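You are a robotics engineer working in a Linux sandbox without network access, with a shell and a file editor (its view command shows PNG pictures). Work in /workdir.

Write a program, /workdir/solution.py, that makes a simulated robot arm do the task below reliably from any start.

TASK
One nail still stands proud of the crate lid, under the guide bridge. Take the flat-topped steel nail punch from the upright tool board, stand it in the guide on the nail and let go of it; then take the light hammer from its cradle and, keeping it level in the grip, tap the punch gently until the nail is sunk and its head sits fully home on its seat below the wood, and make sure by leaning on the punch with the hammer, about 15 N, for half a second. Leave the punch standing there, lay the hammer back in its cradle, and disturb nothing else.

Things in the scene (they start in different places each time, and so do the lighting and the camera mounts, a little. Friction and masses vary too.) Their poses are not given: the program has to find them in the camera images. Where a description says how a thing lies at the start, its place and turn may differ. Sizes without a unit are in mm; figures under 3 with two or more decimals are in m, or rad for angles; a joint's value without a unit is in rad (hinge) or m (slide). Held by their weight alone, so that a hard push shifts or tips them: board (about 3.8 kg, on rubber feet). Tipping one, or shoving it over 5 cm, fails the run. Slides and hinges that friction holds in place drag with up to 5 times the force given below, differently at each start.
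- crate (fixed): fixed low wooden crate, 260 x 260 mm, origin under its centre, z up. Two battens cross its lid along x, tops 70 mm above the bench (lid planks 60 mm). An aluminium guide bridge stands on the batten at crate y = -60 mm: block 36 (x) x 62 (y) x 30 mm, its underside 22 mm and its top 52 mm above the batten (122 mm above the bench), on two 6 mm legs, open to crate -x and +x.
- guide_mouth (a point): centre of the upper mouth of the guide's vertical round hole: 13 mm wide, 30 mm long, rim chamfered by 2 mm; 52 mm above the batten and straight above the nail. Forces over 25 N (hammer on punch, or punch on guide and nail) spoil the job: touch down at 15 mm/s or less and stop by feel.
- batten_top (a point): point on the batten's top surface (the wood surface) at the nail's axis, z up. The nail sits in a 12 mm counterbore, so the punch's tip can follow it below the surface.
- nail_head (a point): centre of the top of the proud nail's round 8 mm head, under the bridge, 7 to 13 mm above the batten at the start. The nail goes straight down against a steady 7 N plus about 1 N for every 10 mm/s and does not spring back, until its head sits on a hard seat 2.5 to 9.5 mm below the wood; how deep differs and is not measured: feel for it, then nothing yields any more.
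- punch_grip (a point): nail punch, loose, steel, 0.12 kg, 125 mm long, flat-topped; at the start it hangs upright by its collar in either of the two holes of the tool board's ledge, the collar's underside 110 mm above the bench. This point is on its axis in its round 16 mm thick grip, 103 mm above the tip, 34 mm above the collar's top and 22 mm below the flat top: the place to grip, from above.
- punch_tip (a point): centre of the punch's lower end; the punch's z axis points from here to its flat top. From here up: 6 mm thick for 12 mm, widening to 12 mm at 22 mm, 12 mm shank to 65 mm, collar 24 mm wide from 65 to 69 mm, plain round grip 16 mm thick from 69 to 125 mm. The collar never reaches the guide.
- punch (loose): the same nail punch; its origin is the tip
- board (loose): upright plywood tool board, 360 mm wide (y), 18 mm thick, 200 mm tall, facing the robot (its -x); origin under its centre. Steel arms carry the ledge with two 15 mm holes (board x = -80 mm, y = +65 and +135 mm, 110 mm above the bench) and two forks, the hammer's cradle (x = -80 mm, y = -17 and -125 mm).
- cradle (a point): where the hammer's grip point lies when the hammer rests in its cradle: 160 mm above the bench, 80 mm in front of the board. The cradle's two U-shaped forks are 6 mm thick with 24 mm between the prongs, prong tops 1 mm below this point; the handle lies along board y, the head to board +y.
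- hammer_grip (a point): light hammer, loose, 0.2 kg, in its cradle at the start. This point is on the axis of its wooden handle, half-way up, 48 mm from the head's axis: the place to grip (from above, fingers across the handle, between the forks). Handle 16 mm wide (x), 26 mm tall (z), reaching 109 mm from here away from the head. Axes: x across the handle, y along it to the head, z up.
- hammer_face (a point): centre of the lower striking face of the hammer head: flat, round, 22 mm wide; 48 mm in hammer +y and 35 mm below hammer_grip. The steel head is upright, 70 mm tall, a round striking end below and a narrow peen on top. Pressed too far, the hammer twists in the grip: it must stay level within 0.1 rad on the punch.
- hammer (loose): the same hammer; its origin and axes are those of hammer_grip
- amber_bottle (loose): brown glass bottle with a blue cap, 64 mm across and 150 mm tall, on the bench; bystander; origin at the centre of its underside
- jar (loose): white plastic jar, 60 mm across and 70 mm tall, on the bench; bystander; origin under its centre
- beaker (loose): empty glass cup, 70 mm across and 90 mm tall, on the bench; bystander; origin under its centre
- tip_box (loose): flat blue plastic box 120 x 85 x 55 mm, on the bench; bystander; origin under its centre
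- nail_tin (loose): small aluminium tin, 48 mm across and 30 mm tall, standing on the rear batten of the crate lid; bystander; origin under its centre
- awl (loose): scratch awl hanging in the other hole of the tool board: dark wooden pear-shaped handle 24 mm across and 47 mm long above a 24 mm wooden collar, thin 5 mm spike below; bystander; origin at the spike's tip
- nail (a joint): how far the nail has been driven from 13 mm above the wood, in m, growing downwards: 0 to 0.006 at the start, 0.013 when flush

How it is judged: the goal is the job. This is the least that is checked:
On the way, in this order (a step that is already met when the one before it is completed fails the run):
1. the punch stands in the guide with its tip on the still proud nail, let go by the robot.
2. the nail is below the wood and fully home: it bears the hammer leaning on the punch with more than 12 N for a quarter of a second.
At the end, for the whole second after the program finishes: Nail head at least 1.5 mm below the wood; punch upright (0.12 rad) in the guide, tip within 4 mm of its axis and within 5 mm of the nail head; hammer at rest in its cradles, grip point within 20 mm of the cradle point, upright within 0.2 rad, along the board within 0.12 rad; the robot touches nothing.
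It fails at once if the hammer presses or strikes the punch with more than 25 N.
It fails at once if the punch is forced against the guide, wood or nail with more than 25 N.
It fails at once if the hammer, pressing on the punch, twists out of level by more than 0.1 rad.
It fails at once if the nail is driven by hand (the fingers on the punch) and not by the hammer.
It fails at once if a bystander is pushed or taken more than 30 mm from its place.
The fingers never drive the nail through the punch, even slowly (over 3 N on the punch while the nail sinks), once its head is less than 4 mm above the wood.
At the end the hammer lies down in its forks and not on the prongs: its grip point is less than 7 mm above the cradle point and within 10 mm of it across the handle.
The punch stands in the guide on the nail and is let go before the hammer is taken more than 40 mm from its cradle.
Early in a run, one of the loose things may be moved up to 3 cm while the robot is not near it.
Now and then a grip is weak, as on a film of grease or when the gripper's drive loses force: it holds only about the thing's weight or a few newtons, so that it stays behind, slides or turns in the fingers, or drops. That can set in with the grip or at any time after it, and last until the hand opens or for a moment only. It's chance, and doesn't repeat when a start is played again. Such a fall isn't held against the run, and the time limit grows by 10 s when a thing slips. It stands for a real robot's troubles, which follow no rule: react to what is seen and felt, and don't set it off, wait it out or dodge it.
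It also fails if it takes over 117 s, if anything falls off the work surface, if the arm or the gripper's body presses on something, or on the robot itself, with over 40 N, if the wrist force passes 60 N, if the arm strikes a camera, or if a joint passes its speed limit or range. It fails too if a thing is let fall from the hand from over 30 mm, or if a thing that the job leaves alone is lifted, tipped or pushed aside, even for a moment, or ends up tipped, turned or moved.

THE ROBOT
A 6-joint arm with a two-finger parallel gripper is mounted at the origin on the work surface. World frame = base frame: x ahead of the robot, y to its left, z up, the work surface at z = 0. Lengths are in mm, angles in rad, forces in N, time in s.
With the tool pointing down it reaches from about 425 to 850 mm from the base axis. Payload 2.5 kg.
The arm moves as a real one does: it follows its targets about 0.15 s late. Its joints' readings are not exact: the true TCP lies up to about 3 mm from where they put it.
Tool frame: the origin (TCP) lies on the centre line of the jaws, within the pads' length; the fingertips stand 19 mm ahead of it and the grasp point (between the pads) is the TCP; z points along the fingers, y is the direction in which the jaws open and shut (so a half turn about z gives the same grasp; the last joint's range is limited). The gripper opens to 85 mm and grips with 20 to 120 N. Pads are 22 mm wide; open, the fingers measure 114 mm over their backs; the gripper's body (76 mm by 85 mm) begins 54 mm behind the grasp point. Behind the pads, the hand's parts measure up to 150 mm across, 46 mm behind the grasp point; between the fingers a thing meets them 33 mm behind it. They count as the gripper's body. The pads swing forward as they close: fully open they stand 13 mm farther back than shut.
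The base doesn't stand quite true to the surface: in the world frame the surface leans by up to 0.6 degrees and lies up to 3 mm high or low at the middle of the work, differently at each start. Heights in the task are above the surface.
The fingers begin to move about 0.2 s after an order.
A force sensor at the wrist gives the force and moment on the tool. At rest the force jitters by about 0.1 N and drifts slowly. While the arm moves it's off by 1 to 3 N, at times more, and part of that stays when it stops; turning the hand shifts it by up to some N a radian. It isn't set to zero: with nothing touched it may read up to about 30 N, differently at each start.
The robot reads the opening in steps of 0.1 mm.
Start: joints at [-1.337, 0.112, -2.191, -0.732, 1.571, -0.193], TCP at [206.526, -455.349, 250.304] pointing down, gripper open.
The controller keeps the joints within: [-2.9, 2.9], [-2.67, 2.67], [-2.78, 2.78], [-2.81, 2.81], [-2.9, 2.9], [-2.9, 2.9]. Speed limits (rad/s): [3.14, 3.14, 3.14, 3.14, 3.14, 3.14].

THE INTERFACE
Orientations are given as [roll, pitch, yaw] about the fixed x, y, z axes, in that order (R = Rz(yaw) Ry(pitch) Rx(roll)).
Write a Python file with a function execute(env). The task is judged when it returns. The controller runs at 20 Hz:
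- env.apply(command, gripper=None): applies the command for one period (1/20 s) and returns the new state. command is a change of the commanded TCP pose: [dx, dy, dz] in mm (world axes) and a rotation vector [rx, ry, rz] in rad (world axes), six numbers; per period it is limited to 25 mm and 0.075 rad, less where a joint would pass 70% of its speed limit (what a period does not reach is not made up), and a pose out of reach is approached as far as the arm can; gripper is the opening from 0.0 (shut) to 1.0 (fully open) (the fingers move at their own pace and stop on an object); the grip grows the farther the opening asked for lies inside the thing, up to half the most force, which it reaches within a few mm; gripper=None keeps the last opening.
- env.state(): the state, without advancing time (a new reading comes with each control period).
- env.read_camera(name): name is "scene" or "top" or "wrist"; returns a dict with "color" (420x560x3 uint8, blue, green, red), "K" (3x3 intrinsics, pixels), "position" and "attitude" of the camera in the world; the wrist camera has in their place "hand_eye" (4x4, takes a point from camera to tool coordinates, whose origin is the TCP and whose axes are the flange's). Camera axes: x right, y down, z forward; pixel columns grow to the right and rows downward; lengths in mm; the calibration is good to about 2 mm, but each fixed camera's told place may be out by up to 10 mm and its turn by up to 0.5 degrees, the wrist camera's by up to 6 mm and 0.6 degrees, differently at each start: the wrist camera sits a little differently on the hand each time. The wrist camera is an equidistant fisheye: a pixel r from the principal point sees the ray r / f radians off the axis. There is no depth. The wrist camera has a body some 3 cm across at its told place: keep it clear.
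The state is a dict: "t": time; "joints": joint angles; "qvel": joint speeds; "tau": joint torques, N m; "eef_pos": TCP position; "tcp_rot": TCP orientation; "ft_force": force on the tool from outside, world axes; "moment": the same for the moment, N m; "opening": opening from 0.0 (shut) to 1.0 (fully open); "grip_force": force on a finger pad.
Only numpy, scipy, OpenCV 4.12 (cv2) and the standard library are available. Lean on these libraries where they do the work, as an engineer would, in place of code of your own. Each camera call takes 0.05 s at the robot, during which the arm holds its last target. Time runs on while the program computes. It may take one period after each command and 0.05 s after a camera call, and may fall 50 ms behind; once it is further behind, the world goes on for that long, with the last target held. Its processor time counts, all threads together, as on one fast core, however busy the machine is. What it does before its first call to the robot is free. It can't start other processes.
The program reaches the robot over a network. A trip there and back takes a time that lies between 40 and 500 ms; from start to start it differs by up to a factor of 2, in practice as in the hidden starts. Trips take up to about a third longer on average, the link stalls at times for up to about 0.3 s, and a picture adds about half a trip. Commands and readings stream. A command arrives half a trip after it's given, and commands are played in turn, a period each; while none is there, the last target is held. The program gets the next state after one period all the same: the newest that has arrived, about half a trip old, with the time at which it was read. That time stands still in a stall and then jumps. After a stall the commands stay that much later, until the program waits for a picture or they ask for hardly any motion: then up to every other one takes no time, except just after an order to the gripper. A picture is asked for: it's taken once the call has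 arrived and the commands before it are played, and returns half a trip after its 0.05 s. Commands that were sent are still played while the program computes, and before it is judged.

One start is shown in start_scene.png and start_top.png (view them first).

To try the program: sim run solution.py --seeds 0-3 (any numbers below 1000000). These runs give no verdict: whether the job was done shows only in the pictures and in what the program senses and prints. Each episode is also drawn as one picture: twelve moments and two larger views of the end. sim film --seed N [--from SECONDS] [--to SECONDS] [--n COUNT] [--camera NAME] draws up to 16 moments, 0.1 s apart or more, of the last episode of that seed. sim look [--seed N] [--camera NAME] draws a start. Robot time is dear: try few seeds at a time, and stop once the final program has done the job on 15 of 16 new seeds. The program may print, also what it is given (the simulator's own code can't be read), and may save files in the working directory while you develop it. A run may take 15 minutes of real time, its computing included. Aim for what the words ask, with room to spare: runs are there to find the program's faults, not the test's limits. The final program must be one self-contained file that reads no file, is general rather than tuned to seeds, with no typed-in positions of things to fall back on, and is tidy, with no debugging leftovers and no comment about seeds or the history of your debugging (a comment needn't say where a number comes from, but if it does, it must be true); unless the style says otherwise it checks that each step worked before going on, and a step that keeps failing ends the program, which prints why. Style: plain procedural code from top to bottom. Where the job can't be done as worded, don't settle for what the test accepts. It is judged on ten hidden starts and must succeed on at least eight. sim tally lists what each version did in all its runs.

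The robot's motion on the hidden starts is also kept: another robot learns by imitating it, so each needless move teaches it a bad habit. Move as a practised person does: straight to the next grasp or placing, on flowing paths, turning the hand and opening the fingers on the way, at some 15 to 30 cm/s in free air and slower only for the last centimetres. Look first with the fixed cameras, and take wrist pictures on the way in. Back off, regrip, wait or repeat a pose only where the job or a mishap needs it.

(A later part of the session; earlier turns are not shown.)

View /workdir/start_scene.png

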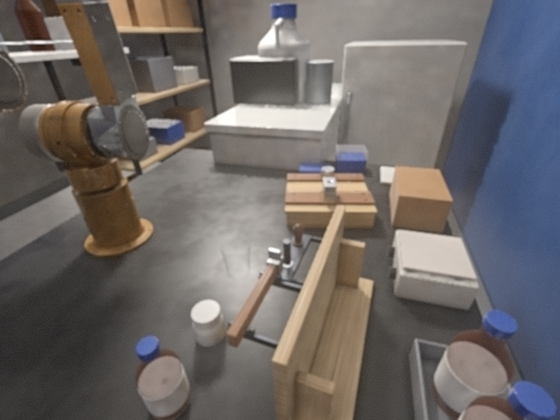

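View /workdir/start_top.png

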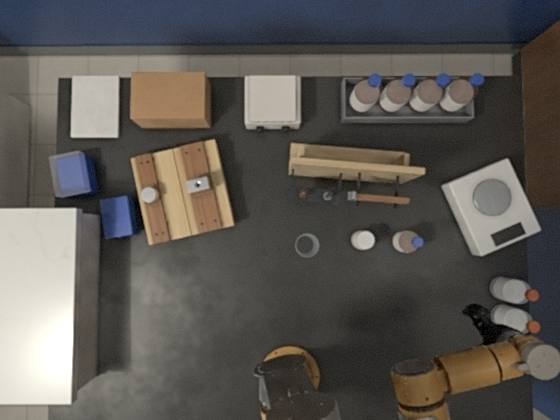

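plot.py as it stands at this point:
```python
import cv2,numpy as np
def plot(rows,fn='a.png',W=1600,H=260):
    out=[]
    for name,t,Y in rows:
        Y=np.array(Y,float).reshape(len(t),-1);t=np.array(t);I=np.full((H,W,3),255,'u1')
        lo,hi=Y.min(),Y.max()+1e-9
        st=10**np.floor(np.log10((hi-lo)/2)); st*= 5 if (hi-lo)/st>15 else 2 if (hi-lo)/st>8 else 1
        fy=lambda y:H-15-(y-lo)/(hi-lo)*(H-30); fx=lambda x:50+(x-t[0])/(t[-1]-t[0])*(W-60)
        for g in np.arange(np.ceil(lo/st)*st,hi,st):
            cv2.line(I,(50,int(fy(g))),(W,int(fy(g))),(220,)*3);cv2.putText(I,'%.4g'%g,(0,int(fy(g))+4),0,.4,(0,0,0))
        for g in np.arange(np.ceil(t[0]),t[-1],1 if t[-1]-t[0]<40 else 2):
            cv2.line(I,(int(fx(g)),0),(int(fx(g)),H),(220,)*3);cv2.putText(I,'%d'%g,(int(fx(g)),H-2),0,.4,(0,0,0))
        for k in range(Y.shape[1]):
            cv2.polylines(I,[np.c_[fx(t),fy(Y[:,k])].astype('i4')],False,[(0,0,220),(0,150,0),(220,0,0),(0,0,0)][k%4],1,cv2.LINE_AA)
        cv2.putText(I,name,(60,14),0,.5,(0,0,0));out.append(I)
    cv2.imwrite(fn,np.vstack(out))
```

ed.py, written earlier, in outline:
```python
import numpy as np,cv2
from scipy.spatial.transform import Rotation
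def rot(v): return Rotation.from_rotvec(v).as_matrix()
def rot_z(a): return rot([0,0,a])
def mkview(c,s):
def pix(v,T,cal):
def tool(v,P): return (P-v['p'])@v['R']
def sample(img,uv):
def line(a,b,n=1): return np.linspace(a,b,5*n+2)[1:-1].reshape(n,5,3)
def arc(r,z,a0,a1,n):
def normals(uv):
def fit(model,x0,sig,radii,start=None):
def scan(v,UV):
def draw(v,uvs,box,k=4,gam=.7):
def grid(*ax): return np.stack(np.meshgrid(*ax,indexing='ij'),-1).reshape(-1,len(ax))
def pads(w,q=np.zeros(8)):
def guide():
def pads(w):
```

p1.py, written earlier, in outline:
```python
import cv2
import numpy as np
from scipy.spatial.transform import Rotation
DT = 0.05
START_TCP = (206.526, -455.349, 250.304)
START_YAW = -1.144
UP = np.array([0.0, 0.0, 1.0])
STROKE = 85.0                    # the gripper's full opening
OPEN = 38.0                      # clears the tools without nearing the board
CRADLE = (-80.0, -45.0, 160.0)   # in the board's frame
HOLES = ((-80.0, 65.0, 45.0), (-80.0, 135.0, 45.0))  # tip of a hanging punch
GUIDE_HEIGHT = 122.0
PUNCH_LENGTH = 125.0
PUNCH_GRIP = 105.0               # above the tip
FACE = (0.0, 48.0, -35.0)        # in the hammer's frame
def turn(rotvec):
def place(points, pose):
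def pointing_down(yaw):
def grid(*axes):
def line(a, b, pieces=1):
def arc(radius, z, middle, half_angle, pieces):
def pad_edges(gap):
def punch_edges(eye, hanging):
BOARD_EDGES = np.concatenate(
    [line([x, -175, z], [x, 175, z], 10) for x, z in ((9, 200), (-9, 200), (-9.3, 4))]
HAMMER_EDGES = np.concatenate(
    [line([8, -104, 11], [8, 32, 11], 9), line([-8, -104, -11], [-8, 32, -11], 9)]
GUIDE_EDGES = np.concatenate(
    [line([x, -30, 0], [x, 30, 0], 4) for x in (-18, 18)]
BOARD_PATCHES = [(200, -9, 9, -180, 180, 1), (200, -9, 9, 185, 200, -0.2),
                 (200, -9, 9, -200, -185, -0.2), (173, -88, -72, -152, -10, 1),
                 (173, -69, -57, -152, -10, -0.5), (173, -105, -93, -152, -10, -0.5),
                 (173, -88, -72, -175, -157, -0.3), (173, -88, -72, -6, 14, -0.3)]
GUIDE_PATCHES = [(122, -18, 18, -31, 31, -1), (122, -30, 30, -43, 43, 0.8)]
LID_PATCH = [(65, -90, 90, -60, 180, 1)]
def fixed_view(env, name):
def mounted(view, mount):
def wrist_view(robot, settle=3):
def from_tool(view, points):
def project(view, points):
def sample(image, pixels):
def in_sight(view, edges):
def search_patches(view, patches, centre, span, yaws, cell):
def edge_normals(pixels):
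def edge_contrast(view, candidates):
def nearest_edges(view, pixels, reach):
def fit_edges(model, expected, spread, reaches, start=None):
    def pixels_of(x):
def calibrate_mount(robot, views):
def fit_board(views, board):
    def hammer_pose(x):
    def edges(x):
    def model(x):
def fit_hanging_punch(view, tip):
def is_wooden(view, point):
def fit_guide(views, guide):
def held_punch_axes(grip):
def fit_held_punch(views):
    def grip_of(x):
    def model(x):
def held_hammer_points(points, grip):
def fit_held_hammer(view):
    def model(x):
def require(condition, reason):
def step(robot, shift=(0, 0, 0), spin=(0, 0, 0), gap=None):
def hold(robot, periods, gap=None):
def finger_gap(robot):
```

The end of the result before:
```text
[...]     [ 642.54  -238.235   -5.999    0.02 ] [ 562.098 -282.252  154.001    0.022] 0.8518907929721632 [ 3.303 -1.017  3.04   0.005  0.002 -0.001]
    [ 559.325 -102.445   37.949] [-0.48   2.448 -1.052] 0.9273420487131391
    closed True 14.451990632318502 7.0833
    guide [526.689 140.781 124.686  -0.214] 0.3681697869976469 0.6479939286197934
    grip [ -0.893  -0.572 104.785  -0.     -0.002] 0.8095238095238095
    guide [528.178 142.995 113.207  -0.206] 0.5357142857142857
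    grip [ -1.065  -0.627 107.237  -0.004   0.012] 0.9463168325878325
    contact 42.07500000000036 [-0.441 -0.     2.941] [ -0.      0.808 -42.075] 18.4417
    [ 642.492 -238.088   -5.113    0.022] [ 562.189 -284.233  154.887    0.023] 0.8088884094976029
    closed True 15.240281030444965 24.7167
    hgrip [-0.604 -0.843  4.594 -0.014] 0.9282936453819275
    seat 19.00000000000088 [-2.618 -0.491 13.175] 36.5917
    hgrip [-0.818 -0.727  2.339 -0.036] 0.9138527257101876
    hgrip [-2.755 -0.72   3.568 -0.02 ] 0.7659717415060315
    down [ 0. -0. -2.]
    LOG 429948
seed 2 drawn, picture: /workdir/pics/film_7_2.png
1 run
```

```bash
cd /workdir; cat > pl.py <<'E'
import pickle,sys,numpy as np,cv2
from plot import plot
L,P=pickle.load(open('d/r_%s.pkl'%sys.argv[1],'rb'));a,b=map(float,sys.argv[2:4])
L=[l for l in L if a<=l[1]['t']<=b];t=[l[1]['t'] for l in L];g=lambda k:np.array([l[1][k] for l in L]);c=np.array([l[0] for l in L])
plot([('z',t,np.c_[c[:,2],g('eef_pos')[:,2]]),('err',t,np.clip(g('eef_pos')-c,-3,3)),('f',t,g('ft_force')-g('ft_force')[0]),('m',t,g('moment')-g('moment')[0]),('gap,grip',t,np.c_[g('opening')*85,g('grip_force')])])
I=[p[1]['color'] for p in P];I+=[I[0]*0]*(-len(I)%4)
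cv2.imwrite('b.png',np.vstack([np.hstack(I[i:i+4]) for i in range(0,len(I),4)]))
E
python3 pl.py 429948 11.5 41
```

View /workdir/a.png

View /workdir/b.png

View /workdir/pics/film_7_2.png

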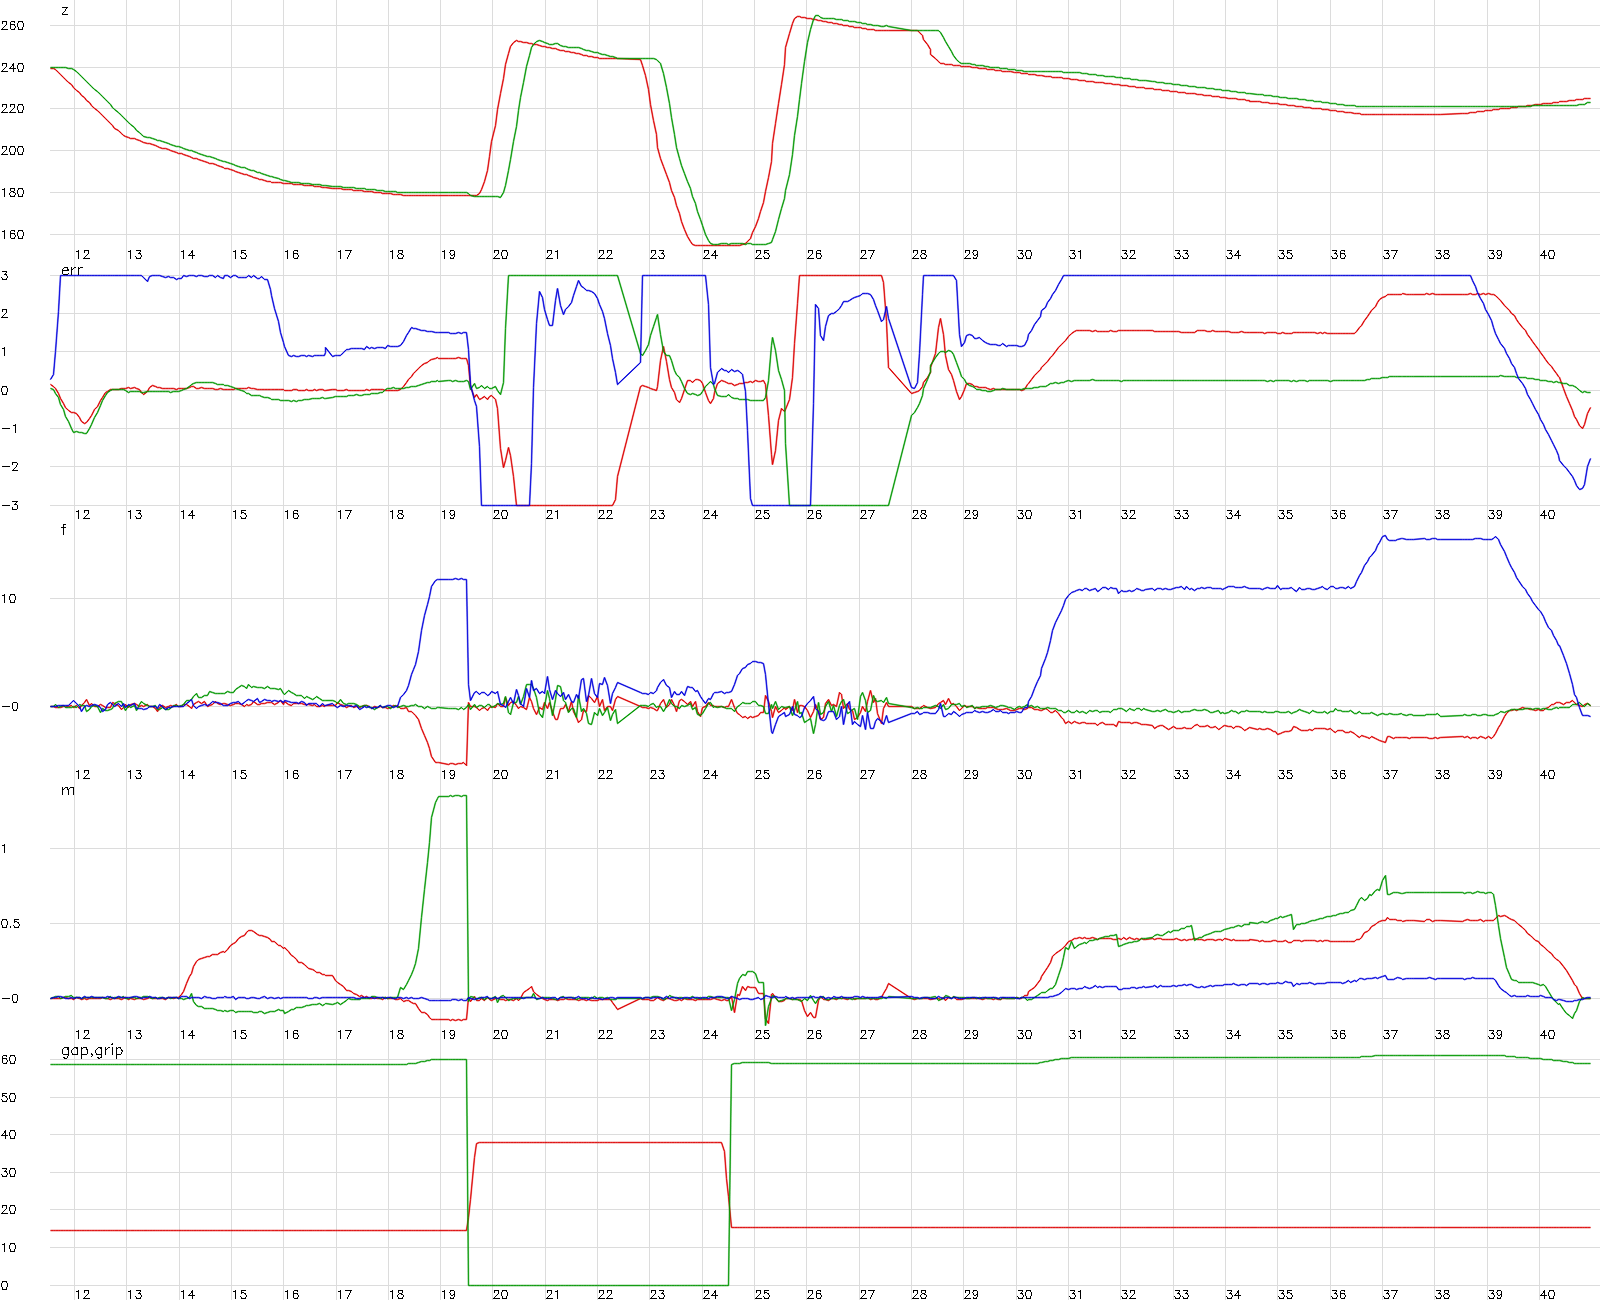

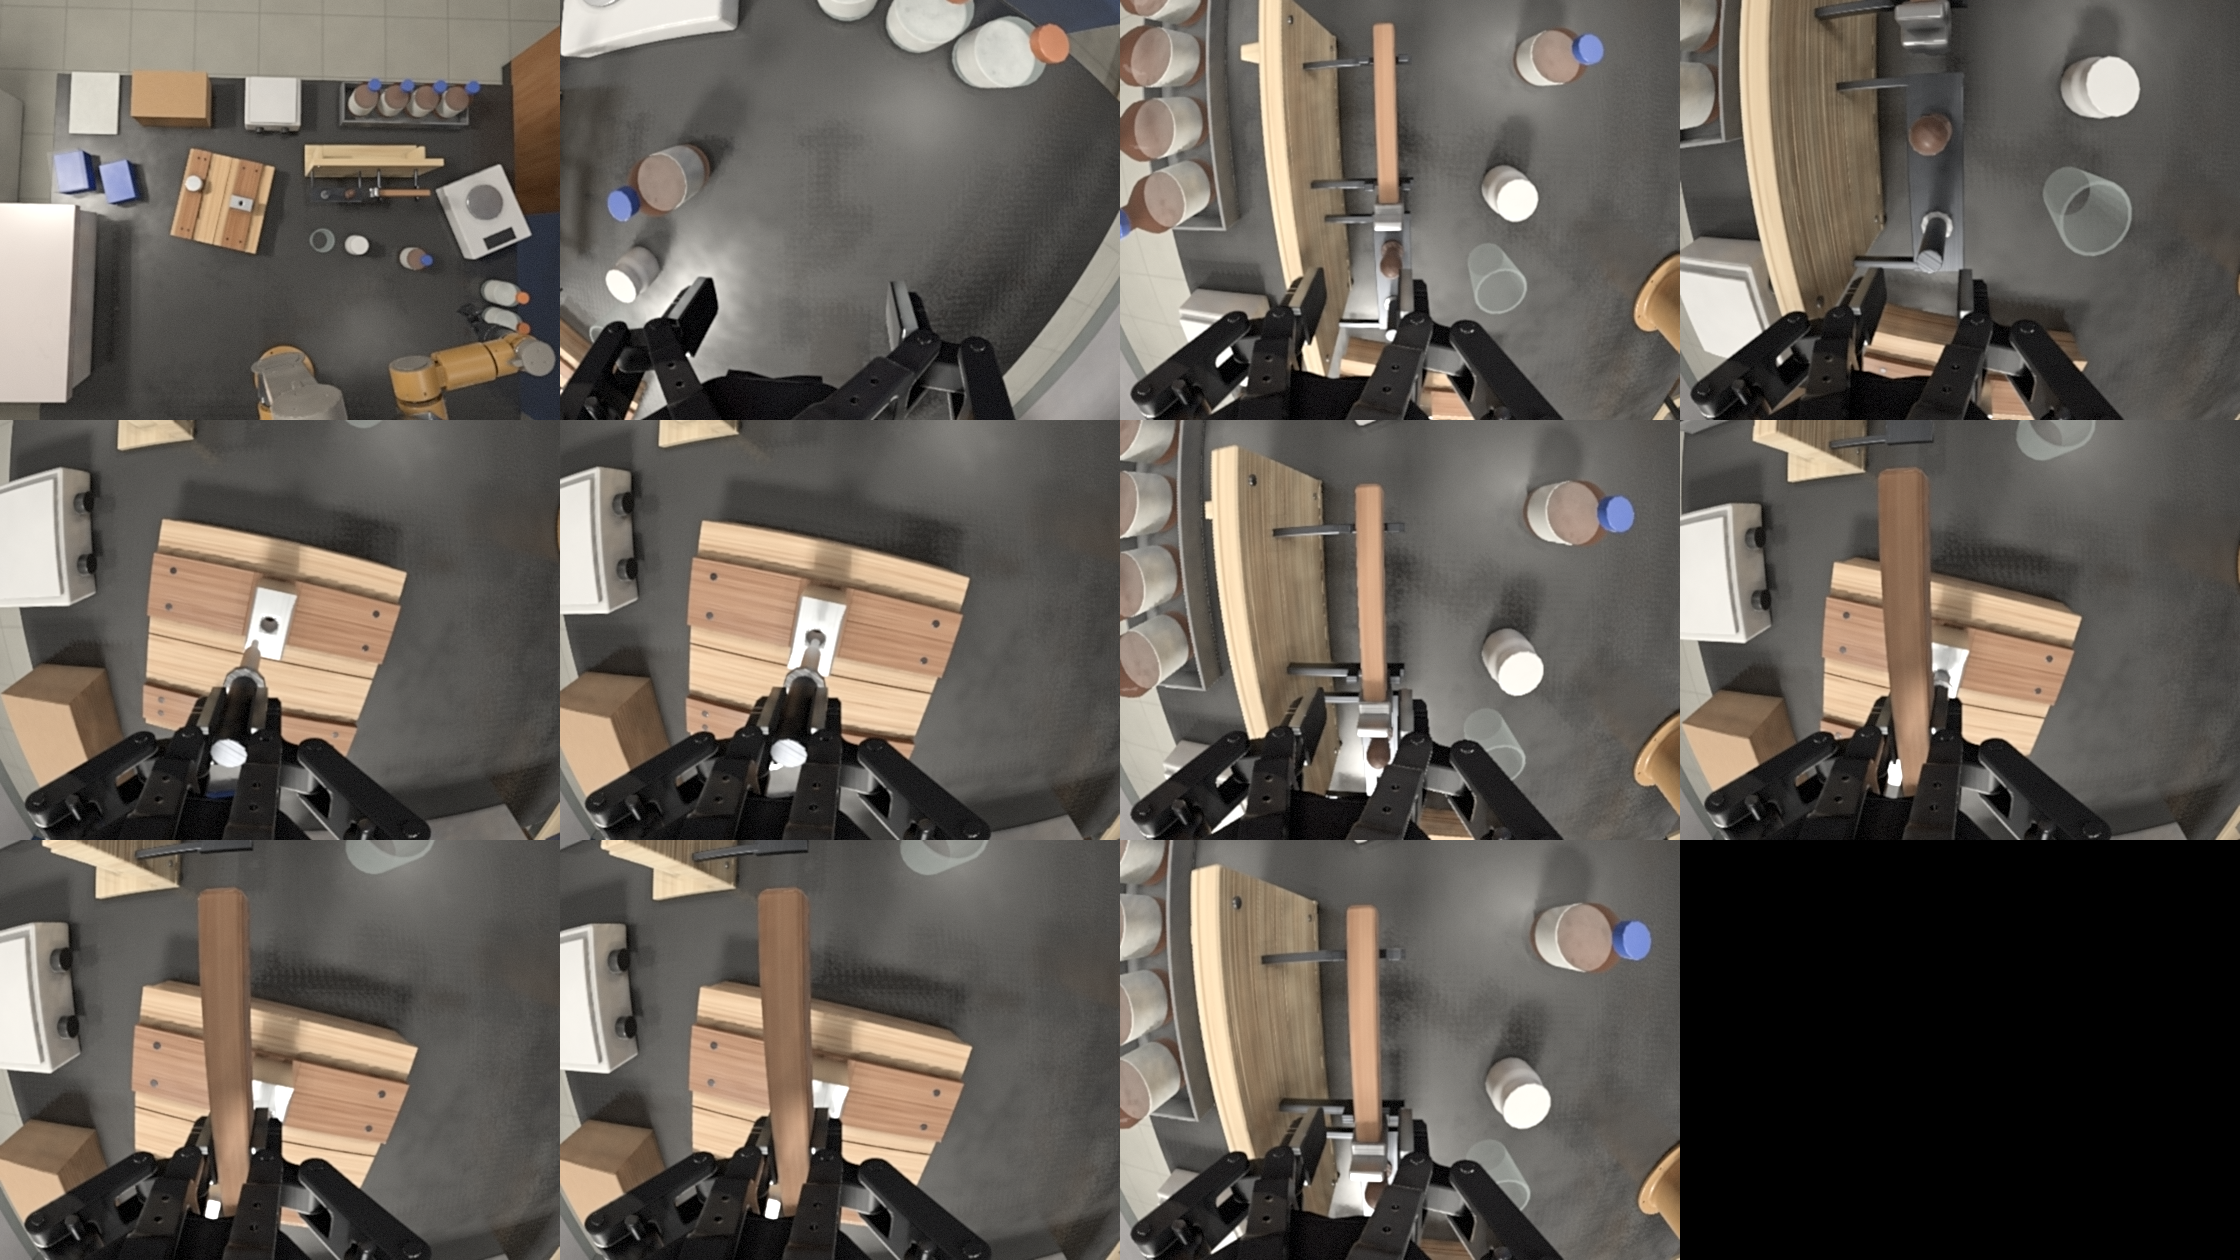

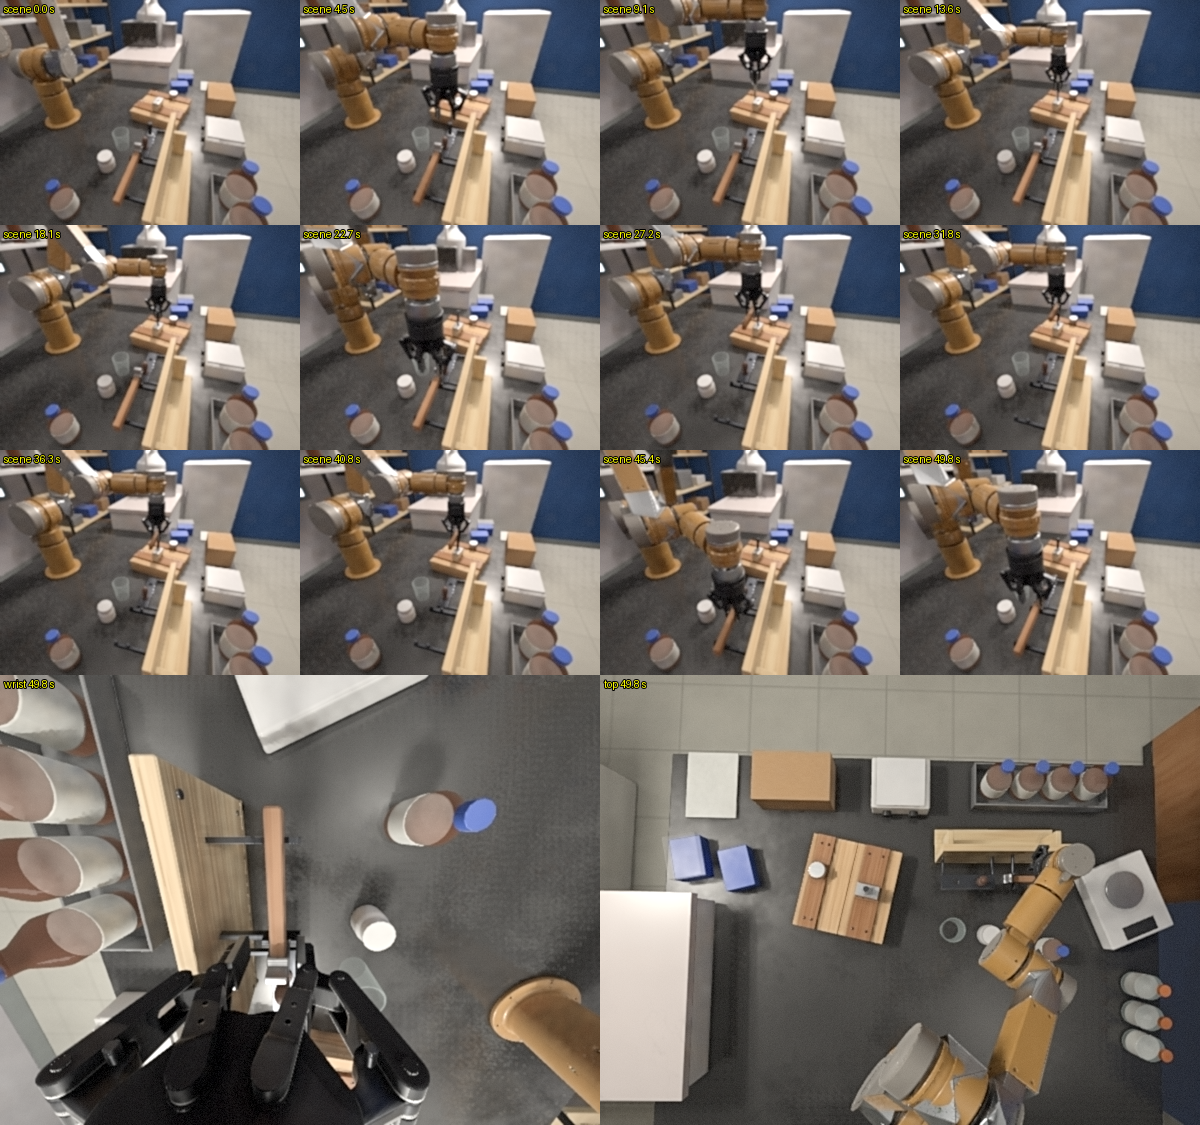

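```bash
cd /workdir; cat > an.py <<'E'
import pickle,sys
from ed import draw
class Fake:
    def __init__(s,p): s.p=p
    def read_camera(s,n): return s.p[1]
    def state(s): return s.p[2]
def load(k,M):
    L,P=pickle.load(open('d/%s.pkl'%k,'rb'))[:2]
    r={'mount':M.np.zeros(6)};V=[]
    for p in P:
        if 'hand_eye' in p[1]:
            r['env']=Fake(p);r['state']=p[2];V.append(M.wrist_view(r,0))
    return r,V,L,P
def dr(M,v,E,box,k=4): return draw({'raw':v['color']},[M.project(v,e) for e in E],box,k)
E
cat > t5.py <<'E'
from an import *
import p1 as M
from p1 import *
np.set_printoptions(precision=3,suppress=True,linewidth=200)
r,V,L,P=load('r_429948',M);calibrate_mount(r,V[:3]);V=[mounted(v,r['mount']) for v in V]
g=np.array([527.2,141.7,120.1,-.2]);O=[]
for v in V[3:5]:
    print(fit_guide([v],g),v['tcp']);gr,q=fit_held_punch([v]);print(gr,q)
    eye=(v['eye']-v['tcp'])@v['hand'];e=punch_edges(eye*[1,-1,-1],False)
    O.append(dr(M,v,[place(GUIDE_EDGES,g),from_tool(v,e@held_punch_axes(gr).T+gr[:3])],(200,145,120,210),5))
v=V[6];gr,q=fit_held_hammer(v)
O.append(dr(M,v,[from_tool(v,held_hammer_points(HAMMER_EDGES,gr))],(160,30,140,350),3))
cv2.imwrite('a.png',np.hstack(O))
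E
python3 t5.py
```

View /workdir/a.png

```text
(array([527.958, 141.791, 119.261,  -0.231]), np.float64(0.35714285714285715)) [535.994 140.38  272.633]
[ -0.915  -0.556 104.751  -0.     -0.003] 0.8095238095238095
(array([527.95 , 142.902, 114.162,  -0.221]), np.float64(0.5)) [526.322 139.918 239.792]
[ -0.926  -0.601 107.123  -0.003   0.013] 0.9451771974563599
```

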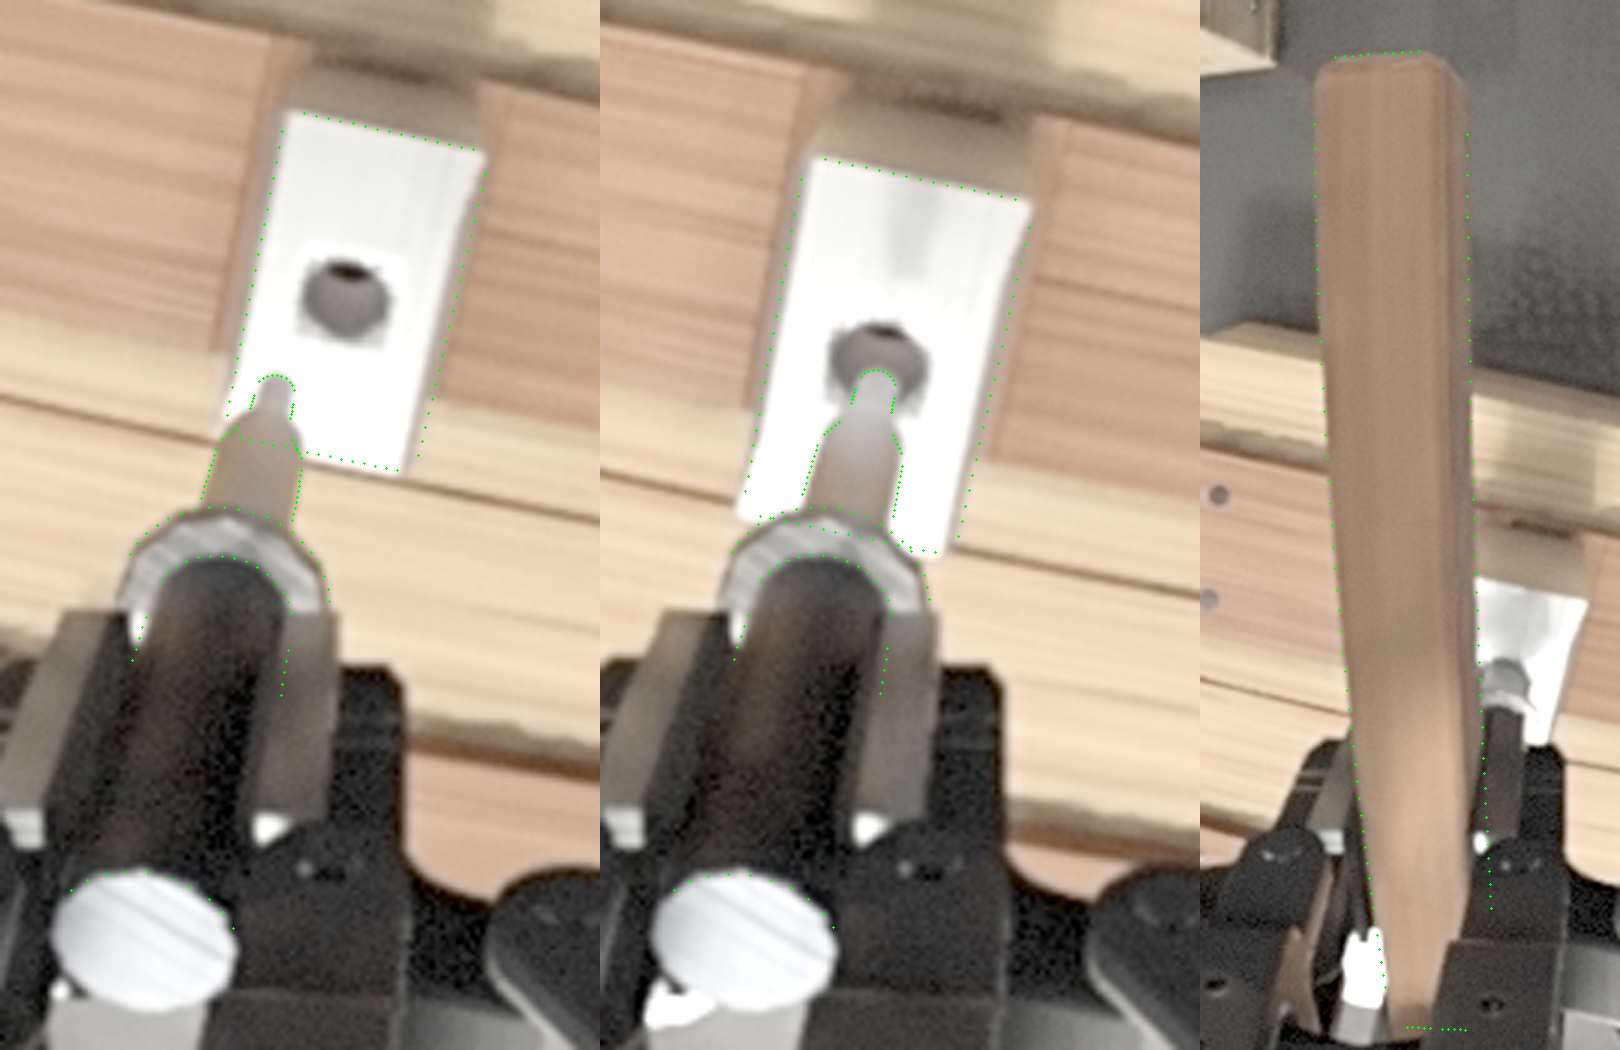

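```bash
cd /workdir; cat > t6.py <<'E'
from an import *
import p1 as M,glob
from p1 import *
np.set_printoptions(precision=3,suppress=True,linewidth=200)
CR=np.concatenate([line([-125,-70,-62],[125,-70,-62],8)]+[line([x,a,z],[x,b,z],n) for x in(-130,130) for a,b,z,n in((-66,-42,-62,1),(-28,28,-52,3),(45,110,-62,3))])
O=[]
for k,g,ii in [('r_429948',[527.2,141.7,120.1,-.2],(3,4))]+list(zip([f[2:-4] for f in sorted(glob.glob('d/q_*'))],[[537.7,160.3,123.5,-.209],[541.3,118,120,-.129],[527.2,141.7,120.1,-.2],[547,83.3,118.2,.047]],[(4,5)]*4)):
    r,V,L,P=load(k,M);calibrate_mount(r,V[:3]);V=[mounted(v,r['mount']) for v in V];g=np.array(g)
    for i in ii:
        v=V[i];m=in_sight(v,place(CR,g));E=lambda x:np.concatenate([place(CR[m],x),place(GUIDE_EDGES+[x[4],x[5],0],x)])
        x,q=fit_edges(lambda x:[(v,E(x))],np.r_[g,0,0],[9,9,4,.1,10,3],(12,8,5,3,2));print(k,x,q,x[:3]-g[:3])
        if i==ii[0]:O.append(dr(M,v,[E(x)],(110,50,330,270),2))
cv2.imwrite('a.png',np.vstack([np.hstack(O[:2]),np.hstack(O[3:5])]))
E
python3 t6.py
```

View /workdir/a.png

```text
r_429948 [528.413 139.441 132.668  -0.202  -2.359  -1.026] 0.8186818483997794 [ 1.213 -2.259 12.568]
r_429948 [527.545 139.825 131.349  -0.204   1.546  -1.483] 0.9090909090909091 [ 0.345 -1.875 11.249]
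q_426650 [536.91  158.109 135.156  -0.209  -0.304  -2.335] 0.6666666666666666 [-0.79  -2.191 11.656]
q_426650 [539.393 162.491 134.251  -0.205   0.021  -2.451] 0.7326499106306018 [ 1.693  2.191 10.751]
q_429532 [540.633 116.589 131.211  -0.108   0.979  -1.375] 0.8680436946451664 [-0.667 -1.411 11.211]
q_429532 [543.917 120.698 130.8    -0.107  -0.672  -3.456] 0.7959046219334458 [ 2.617  2.698 10.8  ]
q_429948 [527.603 139.128 132.064  -0.203  -2.185  -0.963] 0.8113874531153477 [ 0.403 -2.572 11.964]
q_429948 [532.262 144.226 130.86   -0.202  -0.455  -2.502] 0.8033556096694049 [ 5.062  2.526 10.76 ]
q_432045 [547.767  82.712 130.463   0.046  -2.802  -1.589] 0.78125 [ 0.767 -0.588 12.263]
q_432045 [550.397  85.052 128.541   0.043  -1.207  -0.446] 0.7878787878787878 [ 3.397  1.752 10.341]
```

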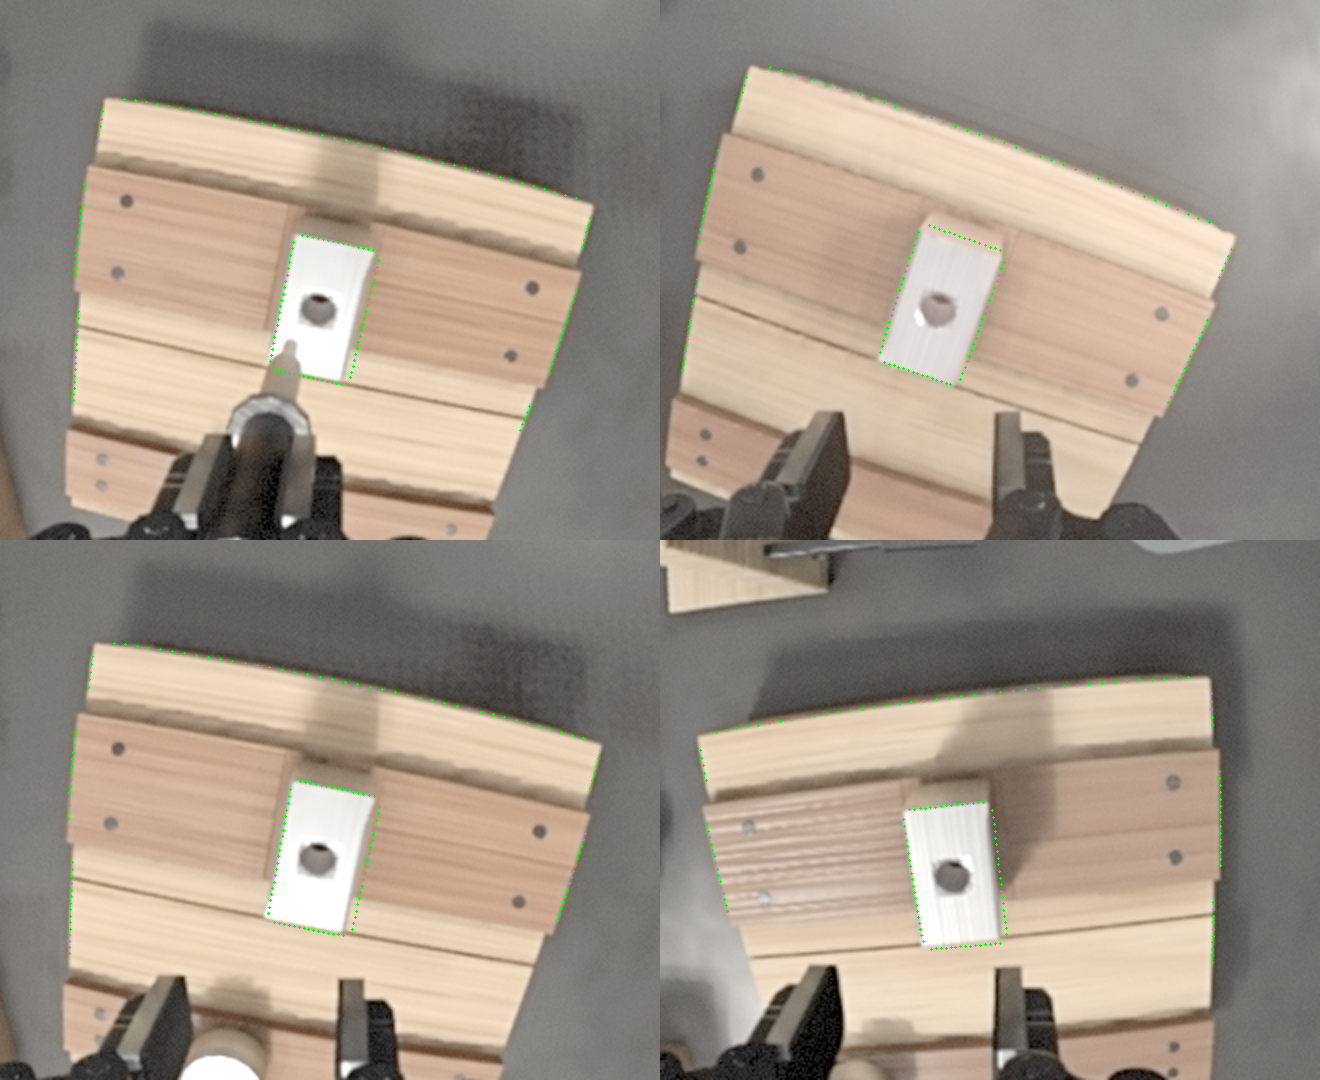

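```bash
cd /workdir; cat > t6b.py <<'E'
exec(open('t6.py').read().split('O=[]')[0])
def CRf(a,b): return np.concatenate([line([-125,-b,-62],[125,-b,-62],8)]+[line([x,a,z],[x,b,z],n) for x in(-a,a) for a,b,z,n in((-66,-42,-62,1),(-28,28,-52,3),(45,110,-62,3))])
for k,g,ii in [('r_429948',[527.2,141.7,120.1,-.2],(3,4))]+list(zip([f[2:-4] for f in sorted(glob.glob('d/q_*'))],[[537.7,160.3,123.5,-.209],[541.3,118,120,-.129],[527.2,141.7,120.1,-.2],[547,83.3,118.2,.047]],[(4,5,7)]*4)):
    r,V,L,P=load(k,M);calibrate_mount(r,V[:3]);V=[mounted(v,r['mount']) for v in V];g=np.array(g)
    m={i:in_sight(V[i],place(CR,g)) for i in ii};E=lambda x,i:np.concatenate([place(CRf(x[4],x[5])[m[i]],x),place(GUIDE_EDGES,x)])
    x,q=fit_edges(lambda x:[(V[i],E(x,i)) for i in ii],np.r_[g,134,73],[9,9,.3,.1,10,5],(5,3,2));print(k,x,q,x[:3]-g[:3])
    for i in ii[:2]:
        x,q=fit_edges(lambda x:[(V[i],E(np.r_[x,134,74],i))],g,[9,9,4,.1],(5,3,2));print('    ',q,x-g)
E
python3 t6b.py
```

```text
r_429948 [528.354 141.333 120.006  -0.202 135.323  70.948] 0.6865671641791045 [ 1.154 -0.367 -0.094]
     0.6470588235294118 [ 1.87   2.185  3.083 -0.002]
     0.6060606060606061 [ 1.291  0.683  2.189 -0.003]
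q_426650 [536.949 160.265 123.718  -0.204 135.157  71.061] 0.757775809129943 [-0.751 -0.035  0.218]
     0.828363451090726 [0.094 2.083 2.16  0.   ]
     0.5793551378177874 [-0.641  0.049  1.08   0.017]
q_429532 [540.607 117.836 120.071  -0.107 135.082  70.476] 0.8035478341308507 [-0.693 -0.164  0.071]
     0.6721334140747786 [-0.076  0.802  0.787  0.003]
     0.5974058861082251 [-0.112  0.122  1.944  0.021]
q_429948 [527.722 141.321 120.092  -0.202 135.316  70.593] 0.7576088652466283 [ 0.522 -0.379 -0.008]
     0.5983891974795948 [ 1.911  1.79   1.179 -0.002]
     0.7722006054485545 [1.74  0.281 2.816 0.   ]
q_432045 [547.598  83.522 118.715   0.042 134.675  70.588] 0.7488690842973426 [0.598 0.222 0.515]
     0.6562923556193709 [ 0.321  2.232 -1.278  0.002]
     0.6114970906214281 [ 0.837  3.734  1.923 -0.004]
```

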